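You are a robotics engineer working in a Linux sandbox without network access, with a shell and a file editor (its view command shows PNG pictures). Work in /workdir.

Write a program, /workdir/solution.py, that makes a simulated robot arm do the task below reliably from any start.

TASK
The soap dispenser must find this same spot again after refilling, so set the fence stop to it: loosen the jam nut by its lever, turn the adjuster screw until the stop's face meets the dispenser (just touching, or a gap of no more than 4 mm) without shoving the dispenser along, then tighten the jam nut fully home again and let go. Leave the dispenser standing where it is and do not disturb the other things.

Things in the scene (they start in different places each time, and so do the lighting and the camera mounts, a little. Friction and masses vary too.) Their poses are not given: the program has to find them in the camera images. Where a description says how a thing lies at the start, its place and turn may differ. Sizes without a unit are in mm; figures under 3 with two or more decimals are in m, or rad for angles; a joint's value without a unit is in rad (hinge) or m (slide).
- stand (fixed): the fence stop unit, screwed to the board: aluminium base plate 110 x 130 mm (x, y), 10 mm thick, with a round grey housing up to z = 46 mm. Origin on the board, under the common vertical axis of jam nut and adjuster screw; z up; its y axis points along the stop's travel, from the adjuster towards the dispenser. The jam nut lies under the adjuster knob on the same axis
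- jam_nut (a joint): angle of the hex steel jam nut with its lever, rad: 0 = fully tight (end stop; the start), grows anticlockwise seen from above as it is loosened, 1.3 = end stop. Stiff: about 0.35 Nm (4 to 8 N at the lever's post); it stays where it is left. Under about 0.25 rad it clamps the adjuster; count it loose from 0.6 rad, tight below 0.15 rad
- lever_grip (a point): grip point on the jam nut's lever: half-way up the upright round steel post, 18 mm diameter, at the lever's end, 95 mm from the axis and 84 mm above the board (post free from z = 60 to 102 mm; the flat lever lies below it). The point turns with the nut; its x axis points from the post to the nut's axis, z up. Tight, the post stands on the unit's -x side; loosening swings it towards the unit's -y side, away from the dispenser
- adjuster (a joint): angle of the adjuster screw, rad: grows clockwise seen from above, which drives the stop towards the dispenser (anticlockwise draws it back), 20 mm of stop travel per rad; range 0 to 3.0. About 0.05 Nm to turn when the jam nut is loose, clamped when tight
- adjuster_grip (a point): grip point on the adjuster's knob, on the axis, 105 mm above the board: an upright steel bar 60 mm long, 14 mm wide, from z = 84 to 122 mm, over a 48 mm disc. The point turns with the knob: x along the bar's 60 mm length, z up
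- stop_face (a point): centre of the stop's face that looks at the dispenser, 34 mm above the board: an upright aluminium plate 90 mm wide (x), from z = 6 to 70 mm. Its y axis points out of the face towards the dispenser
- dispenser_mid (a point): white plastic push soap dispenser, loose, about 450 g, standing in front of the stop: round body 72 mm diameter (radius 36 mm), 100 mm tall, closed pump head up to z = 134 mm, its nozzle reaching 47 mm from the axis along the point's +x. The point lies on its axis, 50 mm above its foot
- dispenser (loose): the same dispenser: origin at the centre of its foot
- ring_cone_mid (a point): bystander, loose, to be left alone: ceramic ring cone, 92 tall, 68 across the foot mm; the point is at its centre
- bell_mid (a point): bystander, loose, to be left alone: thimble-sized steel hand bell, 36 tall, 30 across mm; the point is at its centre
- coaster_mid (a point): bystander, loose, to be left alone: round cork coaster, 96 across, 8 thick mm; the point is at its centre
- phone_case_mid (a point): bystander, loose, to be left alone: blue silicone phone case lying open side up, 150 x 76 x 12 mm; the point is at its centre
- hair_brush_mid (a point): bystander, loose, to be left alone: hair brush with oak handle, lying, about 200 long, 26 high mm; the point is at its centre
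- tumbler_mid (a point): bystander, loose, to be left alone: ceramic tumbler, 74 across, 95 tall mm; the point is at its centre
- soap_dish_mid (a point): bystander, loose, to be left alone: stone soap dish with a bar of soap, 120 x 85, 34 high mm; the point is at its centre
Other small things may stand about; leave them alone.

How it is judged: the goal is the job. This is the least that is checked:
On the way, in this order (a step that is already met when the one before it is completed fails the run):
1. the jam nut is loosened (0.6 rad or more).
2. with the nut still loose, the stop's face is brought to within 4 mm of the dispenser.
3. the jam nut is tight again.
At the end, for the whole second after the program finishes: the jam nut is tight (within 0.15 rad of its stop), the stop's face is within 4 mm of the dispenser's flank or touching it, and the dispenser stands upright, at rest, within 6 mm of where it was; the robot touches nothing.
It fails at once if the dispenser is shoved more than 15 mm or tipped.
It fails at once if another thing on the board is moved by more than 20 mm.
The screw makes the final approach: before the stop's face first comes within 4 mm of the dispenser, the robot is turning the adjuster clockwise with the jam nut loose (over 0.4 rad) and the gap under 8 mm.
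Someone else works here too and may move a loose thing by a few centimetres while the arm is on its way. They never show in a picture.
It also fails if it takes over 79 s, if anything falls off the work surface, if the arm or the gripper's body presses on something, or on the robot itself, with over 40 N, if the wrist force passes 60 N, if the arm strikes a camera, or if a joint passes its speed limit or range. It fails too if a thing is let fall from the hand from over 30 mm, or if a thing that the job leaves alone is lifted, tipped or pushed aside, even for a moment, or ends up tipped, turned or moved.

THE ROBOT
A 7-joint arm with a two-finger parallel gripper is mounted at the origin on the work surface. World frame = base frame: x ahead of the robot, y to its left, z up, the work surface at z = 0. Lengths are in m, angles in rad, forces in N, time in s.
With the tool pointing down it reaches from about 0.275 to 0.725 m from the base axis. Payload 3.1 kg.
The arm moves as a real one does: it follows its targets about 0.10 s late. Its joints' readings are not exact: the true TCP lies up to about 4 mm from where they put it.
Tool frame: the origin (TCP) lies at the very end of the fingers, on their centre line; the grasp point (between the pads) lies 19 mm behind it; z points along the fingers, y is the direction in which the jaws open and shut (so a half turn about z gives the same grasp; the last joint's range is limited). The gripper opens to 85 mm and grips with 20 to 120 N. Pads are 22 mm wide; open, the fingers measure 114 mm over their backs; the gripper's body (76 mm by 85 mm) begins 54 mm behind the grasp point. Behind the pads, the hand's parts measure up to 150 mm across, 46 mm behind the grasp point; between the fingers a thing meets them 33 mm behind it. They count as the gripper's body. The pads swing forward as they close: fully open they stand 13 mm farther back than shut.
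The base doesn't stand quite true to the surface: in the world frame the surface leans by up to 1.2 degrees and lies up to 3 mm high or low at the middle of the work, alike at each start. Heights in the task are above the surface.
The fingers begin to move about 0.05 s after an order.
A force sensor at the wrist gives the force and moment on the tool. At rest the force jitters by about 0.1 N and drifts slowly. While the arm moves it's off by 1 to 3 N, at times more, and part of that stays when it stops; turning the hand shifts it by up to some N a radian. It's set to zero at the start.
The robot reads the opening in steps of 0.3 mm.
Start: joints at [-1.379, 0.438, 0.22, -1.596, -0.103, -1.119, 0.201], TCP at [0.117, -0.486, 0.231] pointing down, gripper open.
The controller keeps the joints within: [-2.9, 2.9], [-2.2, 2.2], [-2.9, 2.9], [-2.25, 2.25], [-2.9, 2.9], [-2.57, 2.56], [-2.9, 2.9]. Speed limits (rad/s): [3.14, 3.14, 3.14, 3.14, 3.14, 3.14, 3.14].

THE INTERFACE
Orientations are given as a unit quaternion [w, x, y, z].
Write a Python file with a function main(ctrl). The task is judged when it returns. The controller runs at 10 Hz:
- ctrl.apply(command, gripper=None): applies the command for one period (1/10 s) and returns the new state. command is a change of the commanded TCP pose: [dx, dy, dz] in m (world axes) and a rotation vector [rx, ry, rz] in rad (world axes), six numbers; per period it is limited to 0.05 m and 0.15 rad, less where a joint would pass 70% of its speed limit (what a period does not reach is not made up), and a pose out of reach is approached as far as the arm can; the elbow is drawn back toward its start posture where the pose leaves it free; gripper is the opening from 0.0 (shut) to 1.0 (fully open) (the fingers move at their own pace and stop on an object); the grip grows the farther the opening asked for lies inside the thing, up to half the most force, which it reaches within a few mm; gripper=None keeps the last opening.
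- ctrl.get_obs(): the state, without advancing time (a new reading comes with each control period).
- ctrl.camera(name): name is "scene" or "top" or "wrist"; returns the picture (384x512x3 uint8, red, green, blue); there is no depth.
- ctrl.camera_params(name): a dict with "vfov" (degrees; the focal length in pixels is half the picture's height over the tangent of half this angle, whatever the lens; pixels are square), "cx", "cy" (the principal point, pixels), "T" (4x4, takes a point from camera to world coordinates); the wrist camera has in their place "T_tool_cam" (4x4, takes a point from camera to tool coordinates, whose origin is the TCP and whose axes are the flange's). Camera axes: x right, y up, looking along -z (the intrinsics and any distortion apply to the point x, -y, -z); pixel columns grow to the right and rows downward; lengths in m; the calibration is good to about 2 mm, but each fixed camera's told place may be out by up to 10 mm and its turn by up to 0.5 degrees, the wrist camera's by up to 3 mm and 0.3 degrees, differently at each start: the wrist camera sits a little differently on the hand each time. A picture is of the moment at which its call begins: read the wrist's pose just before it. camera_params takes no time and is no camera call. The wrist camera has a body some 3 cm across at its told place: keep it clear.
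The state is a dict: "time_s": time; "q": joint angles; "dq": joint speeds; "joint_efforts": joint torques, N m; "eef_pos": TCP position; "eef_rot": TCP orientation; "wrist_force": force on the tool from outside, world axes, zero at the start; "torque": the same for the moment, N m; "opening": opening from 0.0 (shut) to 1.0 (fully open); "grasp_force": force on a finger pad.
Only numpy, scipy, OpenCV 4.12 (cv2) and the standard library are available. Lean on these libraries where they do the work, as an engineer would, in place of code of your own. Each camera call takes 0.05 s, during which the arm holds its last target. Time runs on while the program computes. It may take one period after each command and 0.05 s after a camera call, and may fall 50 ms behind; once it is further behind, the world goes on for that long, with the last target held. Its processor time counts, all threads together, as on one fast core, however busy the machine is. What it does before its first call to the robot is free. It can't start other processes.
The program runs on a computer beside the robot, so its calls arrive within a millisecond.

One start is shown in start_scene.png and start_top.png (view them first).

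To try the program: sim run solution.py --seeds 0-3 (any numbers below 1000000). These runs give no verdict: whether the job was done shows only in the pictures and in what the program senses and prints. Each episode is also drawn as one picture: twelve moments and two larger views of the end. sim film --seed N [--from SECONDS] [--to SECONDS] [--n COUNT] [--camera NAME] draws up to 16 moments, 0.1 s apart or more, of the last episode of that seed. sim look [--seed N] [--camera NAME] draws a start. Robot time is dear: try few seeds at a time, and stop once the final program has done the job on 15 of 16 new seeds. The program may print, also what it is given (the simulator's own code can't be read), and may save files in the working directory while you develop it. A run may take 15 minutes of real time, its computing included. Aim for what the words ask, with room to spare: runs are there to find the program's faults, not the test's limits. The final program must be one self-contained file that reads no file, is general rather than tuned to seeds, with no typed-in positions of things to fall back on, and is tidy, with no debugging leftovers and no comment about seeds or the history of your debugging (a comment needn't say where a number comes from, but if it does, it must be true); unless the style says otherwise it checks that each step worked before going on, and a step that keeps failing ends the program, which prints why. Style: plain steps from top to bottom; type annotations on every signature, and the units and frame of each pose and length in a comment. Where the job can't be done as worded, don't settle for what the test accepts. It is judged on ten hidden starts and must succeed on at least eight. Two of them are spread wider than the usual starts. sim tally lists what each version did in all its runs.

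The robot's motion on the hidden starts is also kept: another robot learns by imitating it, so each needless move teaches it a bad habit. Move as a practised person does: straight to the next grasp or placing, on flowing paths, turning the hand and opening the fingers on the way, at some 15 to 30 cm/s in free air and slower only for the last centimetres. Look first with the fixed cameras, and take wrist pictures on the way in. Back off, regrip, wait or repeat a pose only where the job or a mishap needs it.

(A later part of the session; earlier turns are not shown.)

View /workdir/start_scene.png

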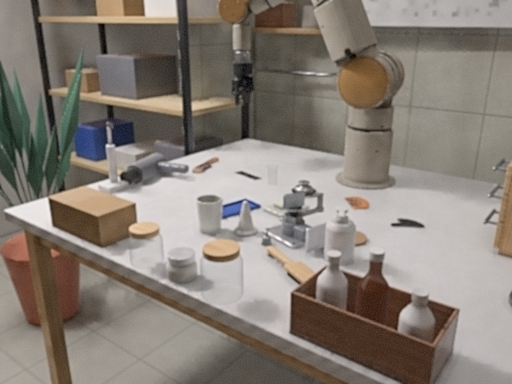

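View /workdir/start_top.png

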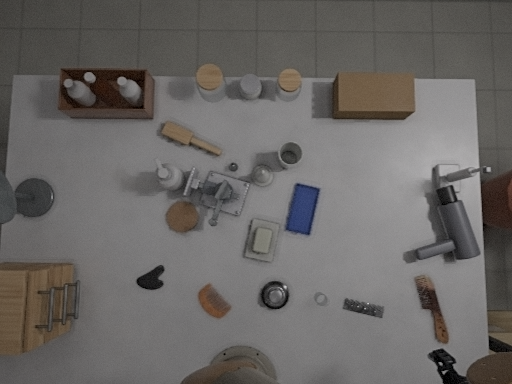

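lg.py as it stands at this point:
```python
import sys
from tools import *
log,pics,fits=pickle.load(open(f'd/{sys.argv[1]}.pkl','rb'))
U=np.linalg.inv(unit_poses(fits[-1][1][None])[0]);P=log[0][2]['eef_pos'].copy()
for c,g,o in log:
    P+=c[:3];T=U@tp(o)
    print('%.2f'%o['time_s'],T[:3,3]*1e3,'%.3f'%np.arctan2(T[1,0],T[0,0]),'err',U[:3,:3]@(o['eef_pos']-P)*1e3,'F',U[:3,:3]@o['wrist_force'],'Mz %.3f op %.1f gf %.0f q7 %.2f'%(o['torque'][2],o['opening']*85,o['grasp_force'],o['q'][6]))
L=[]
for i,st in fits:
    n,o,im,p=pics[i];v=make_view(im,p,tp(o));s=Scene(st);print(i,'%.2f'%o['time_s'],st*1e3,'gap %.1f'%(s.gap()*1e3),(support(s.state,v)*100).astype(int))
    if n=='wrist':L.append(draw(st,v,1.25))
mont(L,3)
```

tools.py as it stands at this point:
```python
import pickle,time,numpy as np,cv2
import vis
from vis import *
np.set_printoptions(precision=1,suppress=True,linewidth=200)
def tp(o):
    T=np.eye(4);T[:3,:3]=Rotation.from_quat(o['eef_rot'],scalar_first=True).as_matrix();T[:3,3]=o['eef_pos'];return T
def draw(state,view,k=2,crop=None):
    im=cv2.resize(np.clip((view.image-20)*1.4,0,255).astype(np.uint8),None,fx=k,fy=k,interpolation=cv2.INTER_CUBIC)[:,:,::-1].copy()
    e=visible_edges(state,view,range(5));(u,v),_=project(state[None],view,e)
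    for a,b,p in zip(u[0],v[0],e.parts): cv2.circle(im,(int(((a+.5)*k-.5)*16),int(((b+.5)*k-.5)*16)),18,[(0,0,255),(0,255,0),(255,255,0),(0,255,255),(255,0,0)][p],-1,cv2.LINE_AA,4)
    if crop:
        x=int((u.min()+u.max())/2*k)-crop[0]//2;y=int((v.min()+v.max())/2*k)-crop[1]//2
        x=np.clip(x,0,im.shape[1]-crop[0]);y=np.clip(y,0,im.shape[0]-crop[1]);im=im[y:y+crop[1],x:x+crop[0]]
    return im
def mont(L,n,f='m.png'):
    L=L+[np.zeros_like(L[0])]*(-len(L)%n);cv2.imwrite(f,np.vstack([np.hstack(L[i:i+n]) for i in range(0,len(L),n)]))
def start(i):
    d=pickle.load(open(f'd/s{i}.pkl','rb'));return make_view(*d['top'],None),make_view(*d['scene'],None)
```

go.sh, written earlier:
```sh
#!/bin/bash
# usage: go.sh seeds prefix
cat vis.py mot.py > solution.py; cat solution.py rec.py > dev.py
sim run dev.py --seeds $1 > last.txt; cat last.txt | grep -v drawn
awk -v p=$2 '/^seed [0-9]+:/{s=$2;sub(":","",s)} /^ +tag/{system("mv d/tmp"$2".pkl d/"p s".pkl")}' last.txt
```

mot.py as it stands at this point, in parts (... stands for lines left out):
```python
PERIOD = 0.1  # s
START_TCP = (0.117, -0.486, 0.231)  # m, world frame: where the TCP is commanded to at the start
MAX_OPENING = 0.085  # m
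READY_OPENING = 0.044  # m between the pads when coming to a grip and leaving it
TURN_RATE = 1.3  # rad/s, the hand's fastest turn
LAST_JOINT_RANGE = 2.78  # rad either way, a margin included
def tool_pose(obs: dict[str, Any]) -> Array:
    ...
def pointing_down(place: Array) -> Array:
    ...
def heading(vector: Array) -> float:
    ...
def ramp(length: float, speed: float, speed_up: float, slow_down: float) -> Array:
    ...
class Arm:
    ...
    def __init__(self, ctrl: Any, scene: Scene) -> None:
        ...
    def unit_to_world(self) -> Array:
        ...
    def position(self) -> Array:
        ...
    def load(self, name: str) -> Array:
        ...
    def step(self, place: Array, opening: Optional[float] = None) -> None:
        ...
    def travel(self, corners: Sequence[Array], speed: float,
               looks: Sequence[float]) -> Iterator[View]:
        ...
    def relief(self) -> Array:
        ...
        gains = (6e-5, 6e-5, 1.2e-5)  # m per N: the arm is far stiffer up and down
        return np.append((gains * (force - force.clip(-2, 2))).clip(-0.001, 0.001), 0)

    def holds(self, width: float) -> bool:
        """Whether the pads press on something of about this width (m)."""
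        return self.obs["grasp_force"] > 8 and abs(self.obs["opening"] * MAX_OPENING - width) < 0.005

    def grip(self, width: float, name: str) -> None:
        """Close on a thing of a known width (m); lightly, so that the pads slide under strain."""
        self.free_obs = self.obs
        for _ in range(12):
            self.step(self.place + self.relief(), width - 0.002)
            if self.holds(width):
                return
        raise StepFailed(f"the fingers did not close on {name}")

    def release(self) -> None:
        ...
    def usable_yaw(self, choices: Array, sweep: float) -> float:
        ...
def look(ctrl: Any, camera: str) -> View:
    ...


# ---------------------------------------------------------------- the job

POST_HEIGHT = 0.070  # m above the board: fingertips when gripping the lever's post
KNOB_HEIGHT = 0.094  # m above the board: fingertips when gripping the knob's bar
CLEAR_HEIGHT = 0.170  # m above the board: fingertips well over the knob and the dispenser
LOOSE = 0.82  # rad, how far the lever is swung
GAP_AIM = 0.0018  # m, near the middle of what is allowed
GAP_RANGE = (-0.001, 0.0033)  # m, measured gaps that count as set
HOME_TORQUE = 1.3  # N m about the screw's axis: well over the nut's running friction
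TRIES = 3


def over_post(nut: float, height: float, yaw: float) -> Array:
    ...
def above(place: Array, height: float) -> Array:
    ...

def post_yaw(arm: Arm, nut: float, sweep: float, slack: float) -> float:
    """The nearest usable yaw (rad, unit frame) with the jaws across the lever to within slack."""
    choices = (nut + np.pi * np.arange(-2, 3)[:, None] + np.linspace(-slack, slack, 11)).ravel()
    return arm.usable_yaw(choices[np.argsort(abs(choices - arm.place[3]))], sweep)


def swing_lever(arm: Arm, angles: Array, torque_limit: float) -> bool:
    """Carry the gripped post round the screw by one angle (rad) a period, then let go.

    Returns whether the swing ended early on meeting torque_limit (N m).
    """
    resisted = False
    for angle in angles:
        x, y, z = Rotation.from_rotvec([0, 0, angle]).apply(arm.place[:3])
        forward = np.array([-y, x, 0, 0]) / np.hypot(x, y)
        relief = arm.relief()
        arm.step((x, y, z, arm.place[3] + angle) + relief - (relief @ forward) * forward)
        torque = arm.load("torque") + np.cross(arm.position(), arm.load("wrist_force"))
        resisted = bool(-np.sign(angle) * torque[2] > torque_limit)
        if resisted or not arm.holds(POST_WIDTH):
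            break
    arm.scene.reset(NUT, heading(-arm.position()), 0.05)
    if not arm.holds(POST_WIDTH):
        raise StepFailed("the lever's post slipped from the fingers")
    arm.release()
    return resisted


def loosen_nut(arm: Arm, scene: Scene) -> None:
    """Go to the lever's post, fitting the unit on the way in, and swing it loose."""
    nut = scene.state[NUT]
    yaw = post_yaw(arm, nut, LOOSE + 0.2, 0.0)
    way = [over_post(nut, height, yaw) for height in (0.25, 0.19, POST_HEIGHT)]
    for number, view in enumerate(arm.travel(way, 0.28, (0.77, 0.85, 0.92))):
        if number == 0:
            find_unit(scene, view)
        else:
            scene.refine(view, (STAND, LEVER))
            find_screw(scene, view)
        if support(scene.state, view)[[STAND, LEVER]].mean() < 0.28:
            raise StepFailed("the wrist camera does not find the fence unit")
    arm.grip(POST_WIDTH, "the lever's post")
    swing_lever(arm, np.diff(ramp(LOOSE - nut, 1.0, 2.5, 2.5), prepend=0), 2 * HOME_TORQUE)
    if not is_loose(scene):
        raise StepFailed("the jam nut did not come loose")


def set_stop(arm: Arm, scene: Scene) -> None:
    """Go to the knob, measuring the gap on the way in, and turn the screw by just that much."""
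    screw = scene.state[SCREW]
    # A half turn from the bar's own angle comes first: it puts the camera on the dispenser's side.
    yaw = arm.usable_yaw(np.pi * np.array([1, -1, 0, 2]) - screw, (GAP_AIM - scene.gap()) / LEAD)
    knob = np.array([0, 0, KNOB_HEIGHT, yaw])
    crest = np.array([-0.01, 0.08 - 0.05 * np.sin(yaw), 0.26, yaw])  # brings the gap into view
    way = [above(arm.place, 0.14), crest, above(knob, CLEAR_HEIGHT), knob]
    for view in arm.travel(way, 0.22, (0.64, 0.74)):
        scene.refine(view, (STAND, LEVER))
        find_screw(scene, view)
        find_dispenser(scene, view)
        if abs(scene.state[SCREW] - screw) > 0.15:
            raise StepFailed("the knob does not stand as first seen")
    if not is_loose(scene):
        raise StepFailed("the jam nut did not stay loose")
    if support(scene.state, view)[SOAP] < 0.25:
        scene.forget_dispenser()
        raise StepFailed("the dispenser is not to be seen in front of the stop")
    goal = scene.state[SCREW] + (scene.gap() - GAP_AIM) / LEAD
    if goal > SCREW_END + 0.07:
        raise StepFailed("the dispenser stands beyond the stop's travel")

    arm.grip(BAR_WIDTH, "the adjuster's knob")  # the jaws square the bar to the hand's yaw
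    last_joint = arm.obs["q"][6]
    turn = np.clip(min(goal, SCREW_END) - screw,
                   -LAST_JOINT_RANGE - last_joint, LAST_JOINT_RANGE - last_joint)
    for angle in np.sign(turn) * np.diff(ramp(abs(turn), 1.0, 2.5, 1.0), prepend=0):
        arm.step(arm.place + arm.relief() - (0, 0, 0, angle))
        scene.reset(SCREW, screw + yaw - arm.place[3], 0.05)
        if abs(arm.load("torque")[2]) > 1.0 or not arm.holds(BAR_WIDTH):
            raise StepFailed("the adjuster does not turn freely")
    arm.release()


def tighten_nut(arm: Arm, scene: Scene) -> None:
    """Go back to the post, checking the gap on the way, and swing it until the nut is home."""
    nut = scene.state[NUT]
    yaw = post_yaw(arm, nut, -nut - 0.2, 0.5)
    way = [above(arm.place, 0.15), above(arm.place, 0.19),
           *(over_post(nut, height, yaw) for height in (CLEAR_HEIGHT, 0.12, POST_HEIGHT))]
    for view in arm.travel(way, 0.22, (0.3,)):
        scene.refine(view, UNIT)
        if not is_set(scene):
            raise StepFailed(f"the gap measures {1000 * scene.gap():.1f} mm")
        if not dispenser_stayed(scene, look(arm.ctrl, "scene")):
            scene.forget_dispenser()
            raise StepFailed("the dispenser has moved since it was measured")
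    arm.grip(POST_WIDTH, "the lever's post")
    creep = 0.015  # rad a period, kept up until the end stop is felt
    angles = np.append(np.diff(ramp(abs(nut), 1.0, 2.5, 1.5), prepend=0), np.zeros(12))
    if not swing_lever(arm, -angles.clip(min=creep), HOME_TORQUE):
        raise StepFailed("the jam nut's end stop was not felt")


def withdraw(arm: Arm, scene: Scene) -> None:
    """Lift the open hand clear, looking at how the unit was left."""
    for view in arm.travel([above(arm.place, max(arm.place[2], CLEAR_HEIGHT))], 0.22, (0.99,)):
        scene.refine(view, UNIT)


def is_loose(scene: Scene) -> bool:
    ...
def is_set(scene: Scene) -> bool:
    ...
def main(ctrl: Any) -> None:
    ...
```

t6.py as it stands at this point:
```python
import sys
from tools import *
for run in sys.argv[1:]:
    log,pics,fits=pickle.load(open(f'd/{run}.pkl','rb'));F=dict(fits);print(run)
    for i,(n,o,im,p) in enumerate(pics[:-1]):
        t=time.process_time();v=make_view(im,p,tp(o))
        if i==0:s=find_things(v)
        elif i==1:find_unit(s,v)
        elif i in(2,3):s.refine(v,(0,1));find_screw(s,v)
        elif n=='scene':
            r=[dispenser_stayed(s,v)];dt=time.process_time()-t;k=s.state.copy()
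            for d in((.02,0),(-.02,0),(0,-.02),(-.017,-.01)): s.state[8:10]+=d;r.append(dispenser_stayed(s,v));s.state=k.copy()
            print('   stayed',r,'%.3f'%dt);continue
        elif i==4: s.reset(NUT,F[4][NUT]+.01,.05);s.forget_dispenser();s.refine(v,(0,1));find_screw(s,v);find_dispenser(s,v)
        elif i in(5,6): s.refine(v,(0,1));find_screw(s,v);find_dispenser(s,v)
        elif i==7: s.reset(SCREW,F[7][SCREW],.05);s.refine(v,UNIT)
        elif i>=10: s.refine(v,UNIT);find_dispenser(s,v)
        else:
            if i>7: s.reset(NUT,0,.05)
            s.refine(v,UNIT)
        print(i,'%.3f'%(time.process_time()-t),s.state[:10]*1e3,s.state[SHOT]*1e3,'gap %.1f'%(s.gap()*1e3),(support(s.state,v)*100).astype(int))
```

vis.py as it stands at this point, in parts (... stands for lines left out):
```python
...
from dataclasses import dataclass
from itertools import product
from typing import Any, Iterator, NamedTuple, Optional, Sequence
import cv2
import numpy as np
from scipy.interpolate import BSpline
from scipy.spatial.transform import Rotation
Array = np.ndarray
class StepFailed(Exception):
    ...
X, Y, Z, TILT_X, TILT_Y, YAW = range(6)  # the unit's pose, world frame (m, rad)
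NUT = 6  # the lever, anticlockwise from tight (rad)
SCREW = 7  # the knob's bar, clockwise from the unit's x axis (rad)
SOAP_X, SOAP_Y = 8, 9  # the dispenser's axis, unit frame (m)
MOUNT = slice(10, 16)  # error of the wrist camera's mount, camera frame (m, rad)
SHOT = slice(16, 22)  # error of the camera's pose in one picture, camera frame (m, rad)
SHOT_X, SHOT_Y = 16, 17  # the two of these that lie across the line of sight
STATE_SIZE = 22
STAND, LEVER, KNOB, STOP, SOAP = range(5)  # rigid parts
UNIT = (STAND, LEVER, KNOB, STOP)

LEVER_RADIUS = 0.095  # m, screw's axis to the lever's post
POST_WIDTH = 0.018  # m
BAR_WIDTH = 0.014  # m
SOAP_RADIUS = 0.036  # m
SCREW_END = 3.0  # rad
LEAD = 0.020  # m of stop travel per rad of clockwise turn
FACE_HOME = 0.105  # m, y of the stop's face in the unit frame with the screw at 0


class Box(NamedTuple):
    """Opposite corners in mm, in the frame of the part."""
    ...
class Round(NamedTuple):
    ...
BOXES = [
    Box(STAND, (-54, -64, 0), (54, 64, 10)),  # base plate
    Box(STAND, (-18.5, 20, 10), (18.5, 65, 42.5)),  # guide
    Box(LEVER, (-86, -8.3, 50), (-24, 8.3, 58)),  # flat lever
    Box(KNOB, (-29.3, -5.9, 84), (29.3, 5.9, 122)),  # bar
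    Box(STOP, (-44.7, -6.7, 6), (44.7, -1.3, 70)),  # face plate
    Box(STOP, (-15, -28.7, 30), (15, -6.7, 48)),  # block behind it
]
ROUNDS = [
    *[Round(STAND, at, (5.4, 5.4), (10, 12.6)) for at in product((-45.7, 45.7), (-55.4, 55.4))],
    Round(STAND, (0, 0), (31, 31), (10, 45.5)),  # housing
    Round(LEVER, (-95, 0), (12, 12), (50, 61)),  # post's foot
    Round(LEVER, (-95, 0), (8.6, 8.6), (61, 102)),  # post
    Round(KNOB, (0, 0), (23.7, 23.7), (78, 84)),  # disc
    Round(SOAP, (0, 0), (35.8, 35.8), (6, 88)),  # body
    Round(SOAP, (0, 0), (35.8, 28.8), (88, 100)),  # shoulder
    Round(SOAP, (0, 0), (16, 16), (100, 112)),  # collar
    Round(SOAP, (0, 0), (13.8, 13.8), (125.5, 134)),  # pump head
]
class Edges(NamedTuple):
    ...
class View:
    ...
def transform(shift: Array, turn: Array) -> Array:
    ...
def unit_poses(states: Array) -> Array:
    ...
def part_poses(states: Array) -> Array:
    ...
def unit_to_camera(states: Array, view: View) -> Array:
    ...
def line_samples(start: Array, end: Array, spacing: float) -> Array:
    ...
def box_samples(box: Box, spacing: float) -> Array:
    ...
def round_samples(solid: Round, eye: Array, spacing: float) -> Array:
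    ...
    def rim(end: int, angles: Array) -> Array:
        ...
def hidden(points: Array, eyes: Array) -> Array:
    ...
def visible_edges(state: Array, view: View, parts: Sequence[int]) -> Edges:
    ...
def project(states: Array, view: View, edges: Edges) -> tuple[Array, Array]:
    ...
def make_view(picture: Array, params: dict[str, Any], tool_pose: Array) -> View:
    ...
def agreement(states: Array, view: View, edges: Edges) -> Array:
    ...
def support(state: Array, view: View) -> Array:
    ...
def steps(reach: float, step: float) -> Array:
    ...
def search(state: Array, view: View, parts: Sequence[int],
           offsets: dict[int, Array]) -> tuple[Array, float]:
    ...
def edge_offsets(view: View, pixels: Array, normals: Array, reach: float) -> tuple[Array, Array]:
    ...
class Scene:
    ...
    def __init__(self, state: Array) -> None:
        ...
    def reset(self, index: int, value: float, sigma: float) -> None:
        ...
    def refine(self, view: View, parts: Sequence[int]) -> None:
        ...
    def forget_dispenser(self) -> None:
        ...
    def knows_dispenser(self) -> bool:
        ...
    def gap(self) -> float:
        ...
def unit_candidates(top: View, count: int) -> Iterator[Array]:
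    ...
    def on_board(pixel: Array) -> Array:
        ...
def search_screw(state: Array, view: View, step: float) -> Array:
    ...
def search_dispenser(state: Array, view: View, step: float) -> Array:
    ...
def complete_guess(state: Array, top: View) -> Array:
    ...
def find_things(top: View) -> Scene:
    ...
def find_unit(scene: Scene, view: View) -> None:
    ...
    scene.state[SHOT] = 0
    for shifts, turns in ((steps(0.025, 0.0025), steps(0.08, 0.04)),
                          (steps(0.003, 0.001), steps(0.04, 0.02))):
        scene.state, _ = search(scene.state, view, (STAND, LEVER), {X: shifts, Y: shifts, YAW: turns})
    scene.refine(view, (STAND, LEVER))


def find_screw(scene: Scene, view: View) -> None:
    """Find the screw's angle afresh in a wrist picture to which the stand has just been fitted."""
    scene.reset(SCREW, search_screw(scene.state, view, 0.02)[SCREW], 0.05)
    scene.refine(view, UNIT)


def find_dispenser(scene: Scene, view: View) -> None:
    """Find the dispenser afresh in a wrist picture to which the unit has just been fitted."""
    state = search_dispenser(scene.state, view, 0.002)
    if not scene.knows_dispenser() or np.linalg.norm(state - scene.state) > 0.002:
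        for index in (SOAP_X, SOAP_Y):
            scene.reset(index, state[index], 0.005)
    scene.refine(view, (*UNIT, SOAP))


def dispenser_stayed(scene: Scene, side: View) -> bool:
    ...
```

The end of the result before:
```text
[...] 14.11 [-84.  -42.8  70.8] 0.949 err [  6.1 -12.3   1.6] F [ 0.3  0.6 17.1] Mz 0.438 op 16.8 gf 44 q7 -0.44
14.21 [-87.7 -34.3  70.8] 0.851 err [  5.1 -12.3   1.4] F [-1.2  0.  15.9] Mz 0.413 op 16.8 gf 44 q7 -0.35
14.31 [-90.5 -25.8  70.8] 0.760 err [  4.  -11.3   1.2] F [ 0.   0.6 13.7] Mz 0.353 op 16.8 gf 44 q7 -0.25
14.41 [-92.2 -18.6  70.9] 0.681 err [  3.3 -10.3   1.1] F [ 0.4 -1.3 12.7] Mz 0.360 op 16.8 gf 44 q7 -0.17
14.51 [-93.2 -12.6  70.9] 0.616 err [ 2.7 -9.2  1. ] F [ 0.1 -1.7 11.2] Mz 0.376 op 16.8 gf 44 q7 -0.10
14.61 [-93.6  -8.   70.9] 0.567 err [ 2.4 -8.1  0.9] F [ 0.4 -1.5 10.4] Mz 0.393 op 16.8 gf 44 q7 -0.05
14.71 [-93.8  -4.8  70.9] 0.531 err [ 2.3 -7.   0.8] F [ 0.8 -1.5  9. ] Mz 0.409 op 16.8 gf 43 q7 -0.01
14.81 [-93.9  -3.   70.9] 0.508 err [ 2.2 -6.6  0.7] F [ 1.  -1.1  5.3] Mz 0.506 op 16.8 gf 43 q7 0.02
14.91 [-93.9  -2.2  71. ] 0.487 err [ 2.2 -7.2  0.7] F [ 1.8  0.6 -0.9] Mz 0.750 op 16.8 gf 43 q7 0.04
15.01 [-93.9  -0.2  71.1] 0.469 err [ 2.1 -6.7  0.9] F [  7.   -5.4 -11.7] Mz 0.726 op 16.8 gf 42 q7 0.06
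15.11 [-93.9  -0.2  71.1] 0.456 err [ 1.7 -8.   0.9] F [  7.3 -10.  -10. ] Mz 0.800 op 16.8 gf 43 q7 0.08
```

```bash
cd /workdir; python3 - <<'E'
s=open('mot.py').read()
def rep(a,b):
    global s
    assert a in s,a
    s=s.replace(a,b)
rep('''    def grip(self, width: float, name: str) -> None:
        """Close on a thing of a known width (m); lightly, so that the pads slide under strain."""''','''    def grip(self, name: str, width: float, squeeze: float) -> None:
        """Close on a thing of a known width, asking for an opening less by squeeze (both m)."""''')
rep('width - 0.002)','width - squeeze)')
rep('''arm.grip(POST_WIDTH, "the lever's post")''','''arm.grip("the lever's post", POST_WIDTH, POST_SQUEEZE)''')
rep('''    arm.grip(BAR_WIDTH, "the adjuster's knob")  # the jaws square the bar to the hand's yaw''','''    arm.grip("the adjuster's knob", BAR_WIDTH, BAR_SQUEEZE)  # this squares the bar to the jaws''')
rep('LOOSE = ','POST_SQUEEZE = 0.0007  # m: a light grip, so that the pads slide on the post rather than strain it\nBAR_SQUEEZE = 0.002  # m\nLOOSE = ')
rep('["grasp_force"] > 8','["grasp_force"] > 3')
rep('-nut - 0.2, 0.5)','-nut - 0.2, 0.4)')
open('mot.py','w').write(s)
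E
./go.sh 4 d; python3 lg.py d4 | grep -E 'gf [1-9]|op [12]' | cut -c1-130 | grep -v 'op 13'
cat > tm.py <<'E'
import sys
from tools import *
for r in sys.argv[1:]:
    log,pics,fits=pickle.load(open(f'd/{r}.pkl','rb'));t=np.array([0]+[o['time_s'] for _,_,o in log]);d=np.diff(t);print(r,[(round(float(a),1),round(float(b),2)) for a,b in zip(t,d) if b>.11])
E
python3 tm.py d4 c2
```

```text
seed 4: ran (17.0 s, 0.8 s of it while the program computed)
  peaks (forces smoothed over 0.04 s; joint_speed as a share of its limit): {'wrist_N': 34.99, 'joint_speed': 0.36}
  printed:
    Done: gap 1.8 mm, jam nut at 0.00 rad.
    tag 59591 t 15.65
1 run
4.43 [-96.4  -0.   70.9] 0.002 err [ 1.  -3.2  2.2] F [ 0.6 -0.   0. ] Mz -0.010 op 23.4 gf 0 q7 0.86
4.53 [-96.2   0.3  71. ] 0.002 err [ 1.1 -2.9  2.3] F [-0.3  0.5  1.6] Mz 0.029 op 17.6 gf 13 q7 0.85
4.63 [-96.2   0.2  71. ] 0.005 err [ 1.1 -1.9  2.3] F [-1.3  1.6  5.6] Mz 0.005 op 17.6 gf 14 q7 0.84
4.73 [-96.2  -0.5  71. ] 0.020 err [1.  0.5 2.2] F [-2.3  1.9  8. ] Mz -0.116 op 17.6 gf 14 q7 0.82
4.83 [-96.   -1.5  70.9] 0.059 err [1.  4.8 2.1] F [-4.3  1.2 10.4] Mz -0.179 op 17.6 gf 14 q7 0.78
4.93 [-95.7  -6.6  70.5] 0.114 err [0.4 6.9 1.7] F [-9.1  2.9 34. ] Mz 0.000 op 17.6 gf 17 q7 0.72
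5.03 [-94.8 -13.9  70.3] 0.191 err [-0.3  8.4  1.1] F [-8.2  3.1 31.9] Mz -0.044 op 17.6 gf 17 q7 0.63
5.13 [-93.1 -22.6  70.5] 0.281 err [-1.1  8.3  0.9] F [-5.8  3.8 26.7] Mz 0.017 op 17.6 gf 17 q7 0.53
5.23 [-90.6 -31.3  70.6] 0.374 err [-1.9  7.9  0.8] F [-4.6  2.9 21.7] Mz 0.040 op 17.6 gf 17 q7 0.43
5.33 [-87.2 -39.7  70.7] 0.467 err [-2.8  7.5  0.6] F [-7.4  1.2 24.6] Mz 0.048 op 17.6 gf 17 q7 0.33
5.43 [-82.9 -47.8  70.8] 0.560 err [-3.4  7.   0.4] F [-11.2  -0.2  26.5] Mz 0.072 op 17.6 gf 17 q7 0.23
5.53 [-78.2 -55.3  70.9] 0.649 err [-3.   5.6  0.3] F [-7.   0.8 22.1] Mz 0.116 op 17.6 gf 17 q7 0.13
5.63 [-74.2 -60.6  71.1] 0.722 err [-2.4  4.3  0.2] F [-0.7  4.2 14.2] Mz 0.022 op 17.6 gf 16 q7 0.05
5.73 [-71.  -64.2  71.4] 0.774 err [-1.6  3.   0.4] F [ 2.   4.7 -6.4] Mz -0.034 op 17.6 gf 14 q7 -0.01
5.83 [-69.3 -65.9  71.6] 0.808 err [-0.8  1.9  0.6] F [  0.9   2.5 -18.9] Mz -0.131 op 17.6 gf 13 q7 -0.05
5.93 [-66.9 -68.3  72.7] 0.822 err [ 1.6 -0.5  1.6] F [1.  0.4 0.2] Mz 0.008 op 23.4 gf 0 q7 -0.07
8.80 [-0.5 -0.7 94.4] 2.452 err [ 0.6 -3.4  1.9] F [0.7 0.9 0.2] Mz 0.007 op 23.4 gf 0 q7 -1.64
10.50 [ 0.   0.3 94.5] 1.721 err [ 1.4 -2.   1.4] F [ 0.3  0.2 -0.3] Mz 0.017 op 19.1 gf 0 q7 -1.10
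12.60 [-67.4 -67.1  71.1] 1.175 err [ 1.5 -3.2  2.6] F [ 0.7  0.4 -0. ] Mz -0.002 op 23.4 gf 0 q7 -0.73
12.70 [-68.2 -67.3  70.9] 1.175 err [ 0.8 -3.4  2.4] F [-2.5  2.8  4.8] Mz 0.007 op 17.6 gf 13 q7 -0.73
12.80 [-68.1 -67.4  70.9] 1.172 err [ 1.8 -4.4  2.4] F [-1.9  1.2  6.5] Mz 0.073 op 17.6 gf 14 q7 -0.72
12.90 [-68.5 -66.9  70.9] 1.158 err [ 3.6 -6.2  2.3] F [-0.7 -4.   7.1] Mz 0.188 op 17.6 gf 14 q7 -0.71
13.00 [-70.7 -64.6  71. ] 1.123 err [ 4.8 -7.8  2.3] F [ 0.3 -3.2 -0.8] Mz 0.206 op 17.6 gf 13 q7 -0.67
13.10 [-74.3 -60.4  70.9] 1.066 err [ 5.6 -9.4  2.3] F [ 0.5 -2.6 -1.4] Mz 0.196 op 17.6 gf 13 q7 -0.62
13.20 [-78.8 -54.3  70.8] 0.988 err [  5.7 -10.9   2.1] F [ 3.6 -0.7  1.6] Mz 0.169 op 17.6 gf 13 q7 -0.54
13.30 [-83.6 -46.7  70.6] 0.899 err [  4.8 -11.3   2. ] F [5.3 0.  3.2] Mz 0.104 op 17.6 gf 14 q7 -0.45
13.40 [-87.4 -38.8  70.5] 0.806 err [  4.  -11.7   1.9] F [ 1.2 -2.2  5.1] Mz 0.107 op 17.6 gf 14 q7 -0.36
13.50 [-90.6 -30.7  70.4] 0.715 err [  3.1 -11.5   1.7] F [-1.3 -3.4  7.7] Mz 0.111 op 17.6 gf 14 q7 -0.27
13.60 [-92.8 -23.   70.3] 0.632 err [  2.2 -10.5   1.6] F [-0.8 -3.8  6.5] Mz 0.087 op 17.6 gf 14 q7 -0.18
13.70 [-94.2 -16.5  70.3] 0.562 err [ 1.6 -9.5  1.5] F [-0.4 -3.8  5.5] Mz 0.089 op 17.6 gf 14 q7 -0.11
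13.80 [-95.  -11.2  70.2] 0.505 err [ 1.1 -8.6  1.4] F [ 0.3 -4.9  4.7] Mz 0.125 op 17.6 gf 14 q7 -0.05
13.90 [-95.3  -7.   70.2] 0.460 err [ 0.9 -7.5  1.3] F [ 0.2 -4.5  4.1] Mz 0.127 op 17.6 gf 14 q7 -0.00
14.00 [-95.5  -4.1  70.2] 0.429 err [ 0.7 -6.5  1.2] F [ 0.  -4.7  4.3] Mz 0.139 op 17.6 gf 14 q7 0.03
14.10 [-95.5  -2.6  70.2] 0.405 err [ 0.7 -6.4  1.3] F [ 1.7 -4.5 -3. ] Mz 0.179 op 17.6 gf 13 q7 0.06
14.20 [-95.4  -2.   70.3] 0.385 err [ 0.8 -7.2  1.3] F [ 1.8 -6.  -8. ] Mz 0.171 op 17.6 gf 13 q7 0.08
14.30 [-95.4  -0.4  70.3] 0.366 err [ 0.7 -7.1  1.4] F [ 2.4 -5.8 -6.8] Mz 0.153 op 17.6 gf 13 q7 0.10
14.40 [-95.3   0.4  70.3] 0.350 err [ 0.7 -7.7  1.4] F [ 3.6 -9.4 -6.6] Mz 0.163 op 17.6 gf 13 q7 0.12
14.50 [-95.2   0.5  70.3] 0.334 err [ 0.7 -9.   1.5] F [  4.6 -13.6  -7.1] Mz 0.149 op 17.6 gf 13 q7 0.14
14.60 [-95.3   3.1  70.1] 0.322 err [ 0.6 -6.3  1.4] F [ 0.2 -1.5 -0.1] Mz 0.000 op 23.4 gf 0 q7 0.16
d4 [(0.0, 0.71), (3.0, 0.22), (3.3, 0.15), (3.6, 0.15), (7.3, 0.24), (7.7, 0.23), (11.2, 0.2)]
c2 [(0.0, 0.72), (3.0, 0.24), (3.4, 0.15), (3.6, 0.15), (7.5, 0.22), (7.8, 0.23), (12.0, 0.2), (16.2, 0.15), (17.5, 0.22)]
```

```bash
cd /workdir; python3 - <<'E'
s=open('mot.py').read()
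def rep(a,b):
    global s
    assert a in s,a
    s=s.replace(a,b)
rep('''    def grip(self, name: str, width: float, squeeze: float) -> None:
        """Close on a thing of a known width, asking for an opening less by squeeze (both m)."""''','''    def grip(self, name: str, width: float) -> None:
        """Close the fingers on a thing of a known width (m)."""''')
rep('width - squeeze)','width - 0.002)');rep(', POST_SQUEEZE)',')');rep(', BAR_SQUEEZE)',')')
a=s.index('POST_SQUEEZE =');b=s.index('LOOSE =');s=s[:a]+s[b:]
rep('["grasp_force"] > 3','["grasp_force"] > 8')
a=s.index('def swing_lever');b=s.index('def loosen_nut')
s=s[:a]+'''def swing_lever(arm: Arm, angles: Array, torque_limit: float) -> bool:
    """Carry the gripped post round the screw by one angle (rad) a period, then let go.

    The pads ease off so that they only push: pinched, the post would take the arm's small errors
    in height as large forces. Returns whether the swing ended on meeting torque_limit (N m).
    """
    resisted = False
    for angle in angles:
        x, y, z = Rotation.from_rotvec([0, 0, angle]).apply(arm.place[:3])
        arm.step(np.array([x, y, z, arm.place[3] + angle]), POST_WIDTH + 0.0005)
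        torque = arm.load("torque") + np.cross(arm.position(), arm.load("wrist_force"))
        resisted = bool(-np.sign(angle) * torque[2] > torque_limit)
        if resisted:
            break
    arm.scene.reset(NUT, heading(-arm.position()), 0.05)
    arm.release()
    return resisted


'''+s[b:]
rep('''        scene.refine(view, (STAND, LEVER))
        find_screw(scene, view)
        find_dispenser''','''        scene.refine(view, UNIT)
        find_joints(scene, view)
        find_dispenser''')
rep('find_screw(','find_joints(')
rep('''(0.99,)):
        scene.refine(view, UNIT)
''','''(0.99,)):
        scene.refine(view, UNIT)
        find_joints(scene, view)
''')
rep('''(0.3,)):
        scene.refine(view, UNIT)
''','''(0.3,)):
        scene.refine(view, UNIT)
        find_joints(scene, view)
''')
rep('LOOSE = 0.82','LOOSE = 0.85')
open('mot.py','w').write(s)
s=open('vis.py').read()
a=s.index('def find_screw');b=s.index('def find_dispenser')
s=s[:a]+'''def find_joints(scene: Scene, view: View) -> None:
    """Read the nut and the screw afresh, where they show, in a wrist picture just fitted."""
    found = search_screw(scene.state, view, 0.02)
    found, _ = search(found, view, (LEVER,), {NUT: np.arange(0, NUT_END, 0.01) - found[NUT]})
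    matches = support(found, view)
    for index, part in ((NUT, LEVER), (SCREW, KNOB)):
        if matches[part] > 0.3:
            scene.reset(index, found[index], 0.05)
    scene.refine(view, UNIT)


'''+s[b:]
rep('SCREW_END = 3.0  # rad','NUT_END, SCREW_END = 1.3, 3.0  # rad, the ends of their ranges')
open('vis.py','w').write(s)
E
sed -i 's/find_screw/find_joints/g' t6.py
./go.sh 4 d
(cat audit.py; cat <<'E'
_u=Arm.usable_yaw
def _uy(self,choices,sweep):
    return float(choices[2]) if len(choices)==4 else _u(self,choices,sweep)
Arm.usable_yaw=_uy
E
) > alt.py; ./go.sh 147 e alt.py; python3 lg.py e147 | grep -v err | cut -c1-90,170-260;python3 lg.py e147 | grep err | awk 'NR%6==0' | cut -c1-130
```

View /workdir/m.png

```text
seed 4: ran (17.32 s, 0.92 s of it while the program computed)
  peaks (forces smoothed over 0.04 s; joint_speed as a share of its limit): {'wrist_N': 15.83, 'joint_speed': 0.36}
  printed:
    Done: gap 1.9 mm, jam nut at 0.00 rad.
    tag 59591 t 15.9667
1 run
seed 147: ran (22.89 s, 0.89 s of it while the program computed)
  peaks (forces smoothed over 0.04 s; joint_speed as a share of its limit): {'wrist_N': 25.28, 'joint_speed': 0.45}
  printed:
    soap [ 12.50709886 171.53956408] screw 1.452976891422788 gap 1.4800262497270642
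    audit soap [ 12.48734654 171.56425874] gap 1.7312771259970008
    audit soap [ 12.33711451 171.68076847] gap 1.8172992646078543
    Done: gap 1.8 mm, jam nut at -0.00 rad.
    tag 74508 t 21.5417
1 run
0 0.00 [539.1  30.5  -0.9  -3.2   5.7 390.1  -0.1 220.1  10.6 171.5   0.    0.    0.    0.
1 2.77 [540.7  37.   -3.7  -5.7  -1.5 404.4  -1.5 228.4  10.6 171.5  -0.2   0.2  -0.8   1.
2 3.09 [540.9  36.8  -4.1  -5.   -3.8 402.9  -0.7 229.3  10.6 171.5  -0.2   0.1  -0.9   1.
2 3.09 [540.9  36.7  -4.5  -4.3  -5.3 402.8  -1.5 216.6  10.6 171.5  -0.2   0.1  -1.    2.
3 3.34 [541.2  36.5  -4.6  -4.1  -5.5 402.2  -0.4 216.5  10.6 171.5  -0.2  -0.1  -1.1   2.
3 3.34 [541.3  36.4  -4.5  -3.4  -5.1 402.6  -0.3 241.7  10.6 171.5  -0.2  -0.2  -1.2   2.
4 6.89 [541.1  36.1  -4.7  -4.4  -3.2 402.4 819.8 237.2  10.6 171.5  -0.2  -0.2  -1.3   2.
4 6.89 [541.   35.9  -4.9  -4.9  -1.9 402.2 819.4 224.5  10.6 171.5  -0.2  -0.3  -1.3   3.
4 6.89 [540.9  35.7  -5.   -5.4  -0.9 402.1 819.6 224.6  12.6 171.6  -0.2  -0.3  -1.3   3.
5 7.23 [540.8  35.7  -5.   -5.4   0.2 402.  819.1 225.8  12.6 171.7  -0.2  -0.3  -1.4   3.
5 7.23 [540.7  35.8  -5.   -5.4   1.2 402.1 818.8 243.3  12.5 171.7  -0.3  -0.3  -1.4   3.
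5 7.23 [540.7  35.8  -5.   -5.4   2.2 402.4 818.7 246.   12.5 171.5  -0.3  -0.4  -1.4   3.
6 11.07 [ 541.7   36.8   -5.    -4.4    3.6  402.5  818.1 1457.7   12.5  171.5   -0.2   -1.4 [59 49 61 54  4]
6 11.07 [ 541.7   36.9   -5.1   -3.6    4.2  402.5  815.2 1434.7   12.5  171.6   -0.5   -2.9 [59 49 62 55  1]
8 15.67 [ 542.2   37.    -5.1   -4.5    3.3  402.    -0.8 1437.    12.5  171.5   -0.1   -2.8 [46 58 31 21  4]
8 15.67 [ 542.4   37.1   -5.    -5.3    2.7  401.7   -0.2 1453.    12.5  171.5    0.2   -2.5 [47 58 31 21  4]
9 18.72 [ 542.4   37.    -5.1   -5.7    2.9  401.5    0.6 1442.6   12.5  171.5    0.3   -2.7 [63 57 60 76 57]
9 18.72 [ 542.4   37.    -5.2   -5.9    3.   401.3    0.8 1441.6   12.5  171.6    0.4   -2.7 [62 58 60 76 57]
10 21.43 [ 542.5   37.    -5.2   -6.4    2.7  401.3   -0.2 1443.4   12.5  171.6    0.5   -1.7 [58 53 60 67 41]
10 21.43 [ 542.5   37.    -5.3   -7.     2.4  401.4   -0.6 1443.2   12.3  171.7    0.7   -1.8 [58 53 60 68 46]
1.18 [-537.1 -276.   235.2] -1.519 err [-24.6 -15.    1.8] F [-0.  -0.2 -0.5] Mz 0.011 op 44.1 gf 0 q7 0.12
1.77 [-397.5 -189.8  238.2] -1.035 err [-24.3 -16.3   3.6] F [0.4 0.  1.6] Mz -0.000 op 44.1 gf 0 q7 0.01
2.38 [-256.8 -103.1  233.1] -0.555 err [-22.7 -16.9   8.6] F [ 0.1 -0.2 -0.4] Mz 0.007 op 44.1 gf 0 q7 -0.01
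3.09 [-126.3  -22.4  183. ] -0.099 err [-15.7 -15.6  22.1] F [1.  0.6 0.5] Mz 0.010 op 44.1 gf 0 q7 -0.01
3.79 [-95.7  -1.2  84.6] -0.000 err [ 0.8 -3.7 10. ] F [-0.5 -0.1 -0.6] Mz -0.001 op 44.1 gf 0 q7 0.06
4.39 [-97.1  -0.5  70.5] 0.005 err [-0.9 -2.   1.9] F [-0.2  0.8 -0.2] Mz 0.002 op 18.3 gf 0 q7 0.02
4.99 [-90.  -33.1  69.8] 0.388 err [-4.2  7.6  1.1] F [-4.7  3.6  4.4] Mz 0.029 op 18.6 gf 2 q7 -0.39
5.59 [-66.3 -68.6  69.3] 0.835 err [-2.4  0.1  0.5] F [-6.6  0.5  0.9] Mz 0.041 op 18.6 gf 2 q7 -0.84
6.19 [-61.7 -59.9 117. ] 0.764 err [ -4.4 -12.4 -16. ] F [-0.3  0.1  0.2] Mz 0.017 op 44.1 gf 0 q7 -0.85
6.79 [-28.   21.7 204.8] 0.119 err [ -6.7 -11.   -2.5] F [ 0.5  1.1 -0.7] Mz 0.001 op 44.1 gf 0 q7 -0.17
7.67 [ -0.4   3.7 132.2] -0.239 err [ 1.4 -0.2 15.6] F [ 0.   0.4 -1.9] Mz -0.008 op 44.1 gf 0 q7 0.16
8.27 [-2.5 -1.8 95.1] -0.244 err [-0.9 -4.1  2.2] F [-0.3  0.2 -0.1] Mz 0.014 op 23.4 gf 0 q7 0.17
8.87 [-1.8  0.3 95.2] -0.451 err [-0.6 -3.9  1.8] F [ 3.4  8.9 10.1] Mz 0.082 op 13.2 gf 57 q7 0.35
9.47 [-1.2  1.  95.2] -1.039 err [-0.2 -4.7  1.3] F [3.6 4.9 4.4] Mz 0.078 op 13.2 gf 56 q7 0.85
10.07 [-0.7  1.2 95.1] -1.390 err [-0.5 -4.9  1.1] F [3.9 2.7 2.8] Mz 0.057 op 13.2 gf 56 q7 1.18
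10.67 [-1.8  3.7 98.1] -1.436 err [-2.  -2.3 -8. ] F [-0.3  0.4 -1. ] Mz 0.001 op 44.1 gf 0 q7 1.24
11.37 [-28.4 -27.7 178.6] -1.650 err [13.4 13.3  7.2] F [-0.4  0.4  0.3] Mz -0.003 op 44.1 gf 0 q7 1.37
11.97 [-65.1 -70.   97. ] -1.925 err [-0.1 -3.3 14.9] F [-0.8 -0.3 -0.3] Mz -0.006 op 44.1 gf 0 q7 1.52
12.57 [-66.  -69.6  69.7] -1.922 err [-1.1 -2.9  1.1] F [-0.1  1.9 11.5] Mz -0.007 op 17.1 gf 46 q7 1.55
13.17 [-82.5 -49.3  68.4] -2.220 err [  3.7 -11.8  -0.3] F [ 6.5 -0.8 -4.1] Mz 0.046 op 18.6 gf 3 q7 1.82
13.77 [-95.7  -8.2  68.7] -2.681 err [-0.6 -8.5 -0.1] F [ 4.1 -5.9 -8.1] Mz 0.029 op 18.6 gf 4 q7 2.27
14.37 [-95.9   0.1  69.5] -2.807 err [-1.  -9.3  0.6] F [  5.9 -11.2 -11.5] Mz 0.054 op 18.6 gf 6 q7 2.42
14.97 [-98.7   9.6  94. ] -2.826 err [ -3.9  -1.  -14.2] F [-0.3  0.4 -0.6] Mz -0.001 op 44.1 gf 0 q7 2.49
15.57 [-96.1   8.  165.9] -2.827 err [-1.4 -2.5 -1.8] F [-0.3 -0.1  0.6] Mz -0.002 op 44.1 gf 0 q7 2.53
16.22 [-89.1  15.3 190.4] -2.623 err [ 1.4 -7.9  0.7] F [-0.3  0.4 -0. ] Mz -0.005 op 44.1 gf 0 q7 2.40
16.82 [-80.4  46.3 202.3] -1.880 err [ 0.7 -8.4  3.2] F [ 0.4  0.3 -0.5] Mz 0.009 op 44.1 gf 0 q7 1.80
17.42 [-71.1  77.8 204.9] -1.118 err [ 0.7 -8.3  3.9] F [-0.4  0.5 -0.5] Mz -0.004 op 44.1 gf 0 q7 1.16
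18.02 [-62.5 107.6 204.2] -0.394 err [ 0.8 -7.4  4.2] F [-0.5  0.4 -0.5] Mz 0.009 op 44.1 gf 0 q7 0.55
18.62 [-59.3 121.2 204. ] -0.029 err [ 0.3 -6.1  4.9] F [-0.3  0.3  0.3] Mz -0.004 op 44.1 gf 0 q7 0.22
19.33 [-56.3 118.7 205. ] 0.226 err [-3.5  3.8  1.4] F [-1.   1.5  0. ] Mz 0.020 op 44.1 gf 0 q7 -0.05
19.93 [-40.2  88.6 205. ] 0.988 err [-3.7  4.6  1.8] F [-0.4  0.3 -0.1] Mz 0.015 op 44.1 gf 0 q7 -0.84
20.53 [-24.   57.8 202.6] 1.765 err [-3.6  4.4  1.7] F [-0.7  0.2  0.6] Mz 0.013 op 44.1 gf 0 q7 -1.63
21.13 [-12.4  37.5 200.3] 2.301 err [-1.7  2.6  1.3] F [-1.5  0.2 -0.4] Mz 0.005 op 44.1 gf 0 q7 -2.18
```

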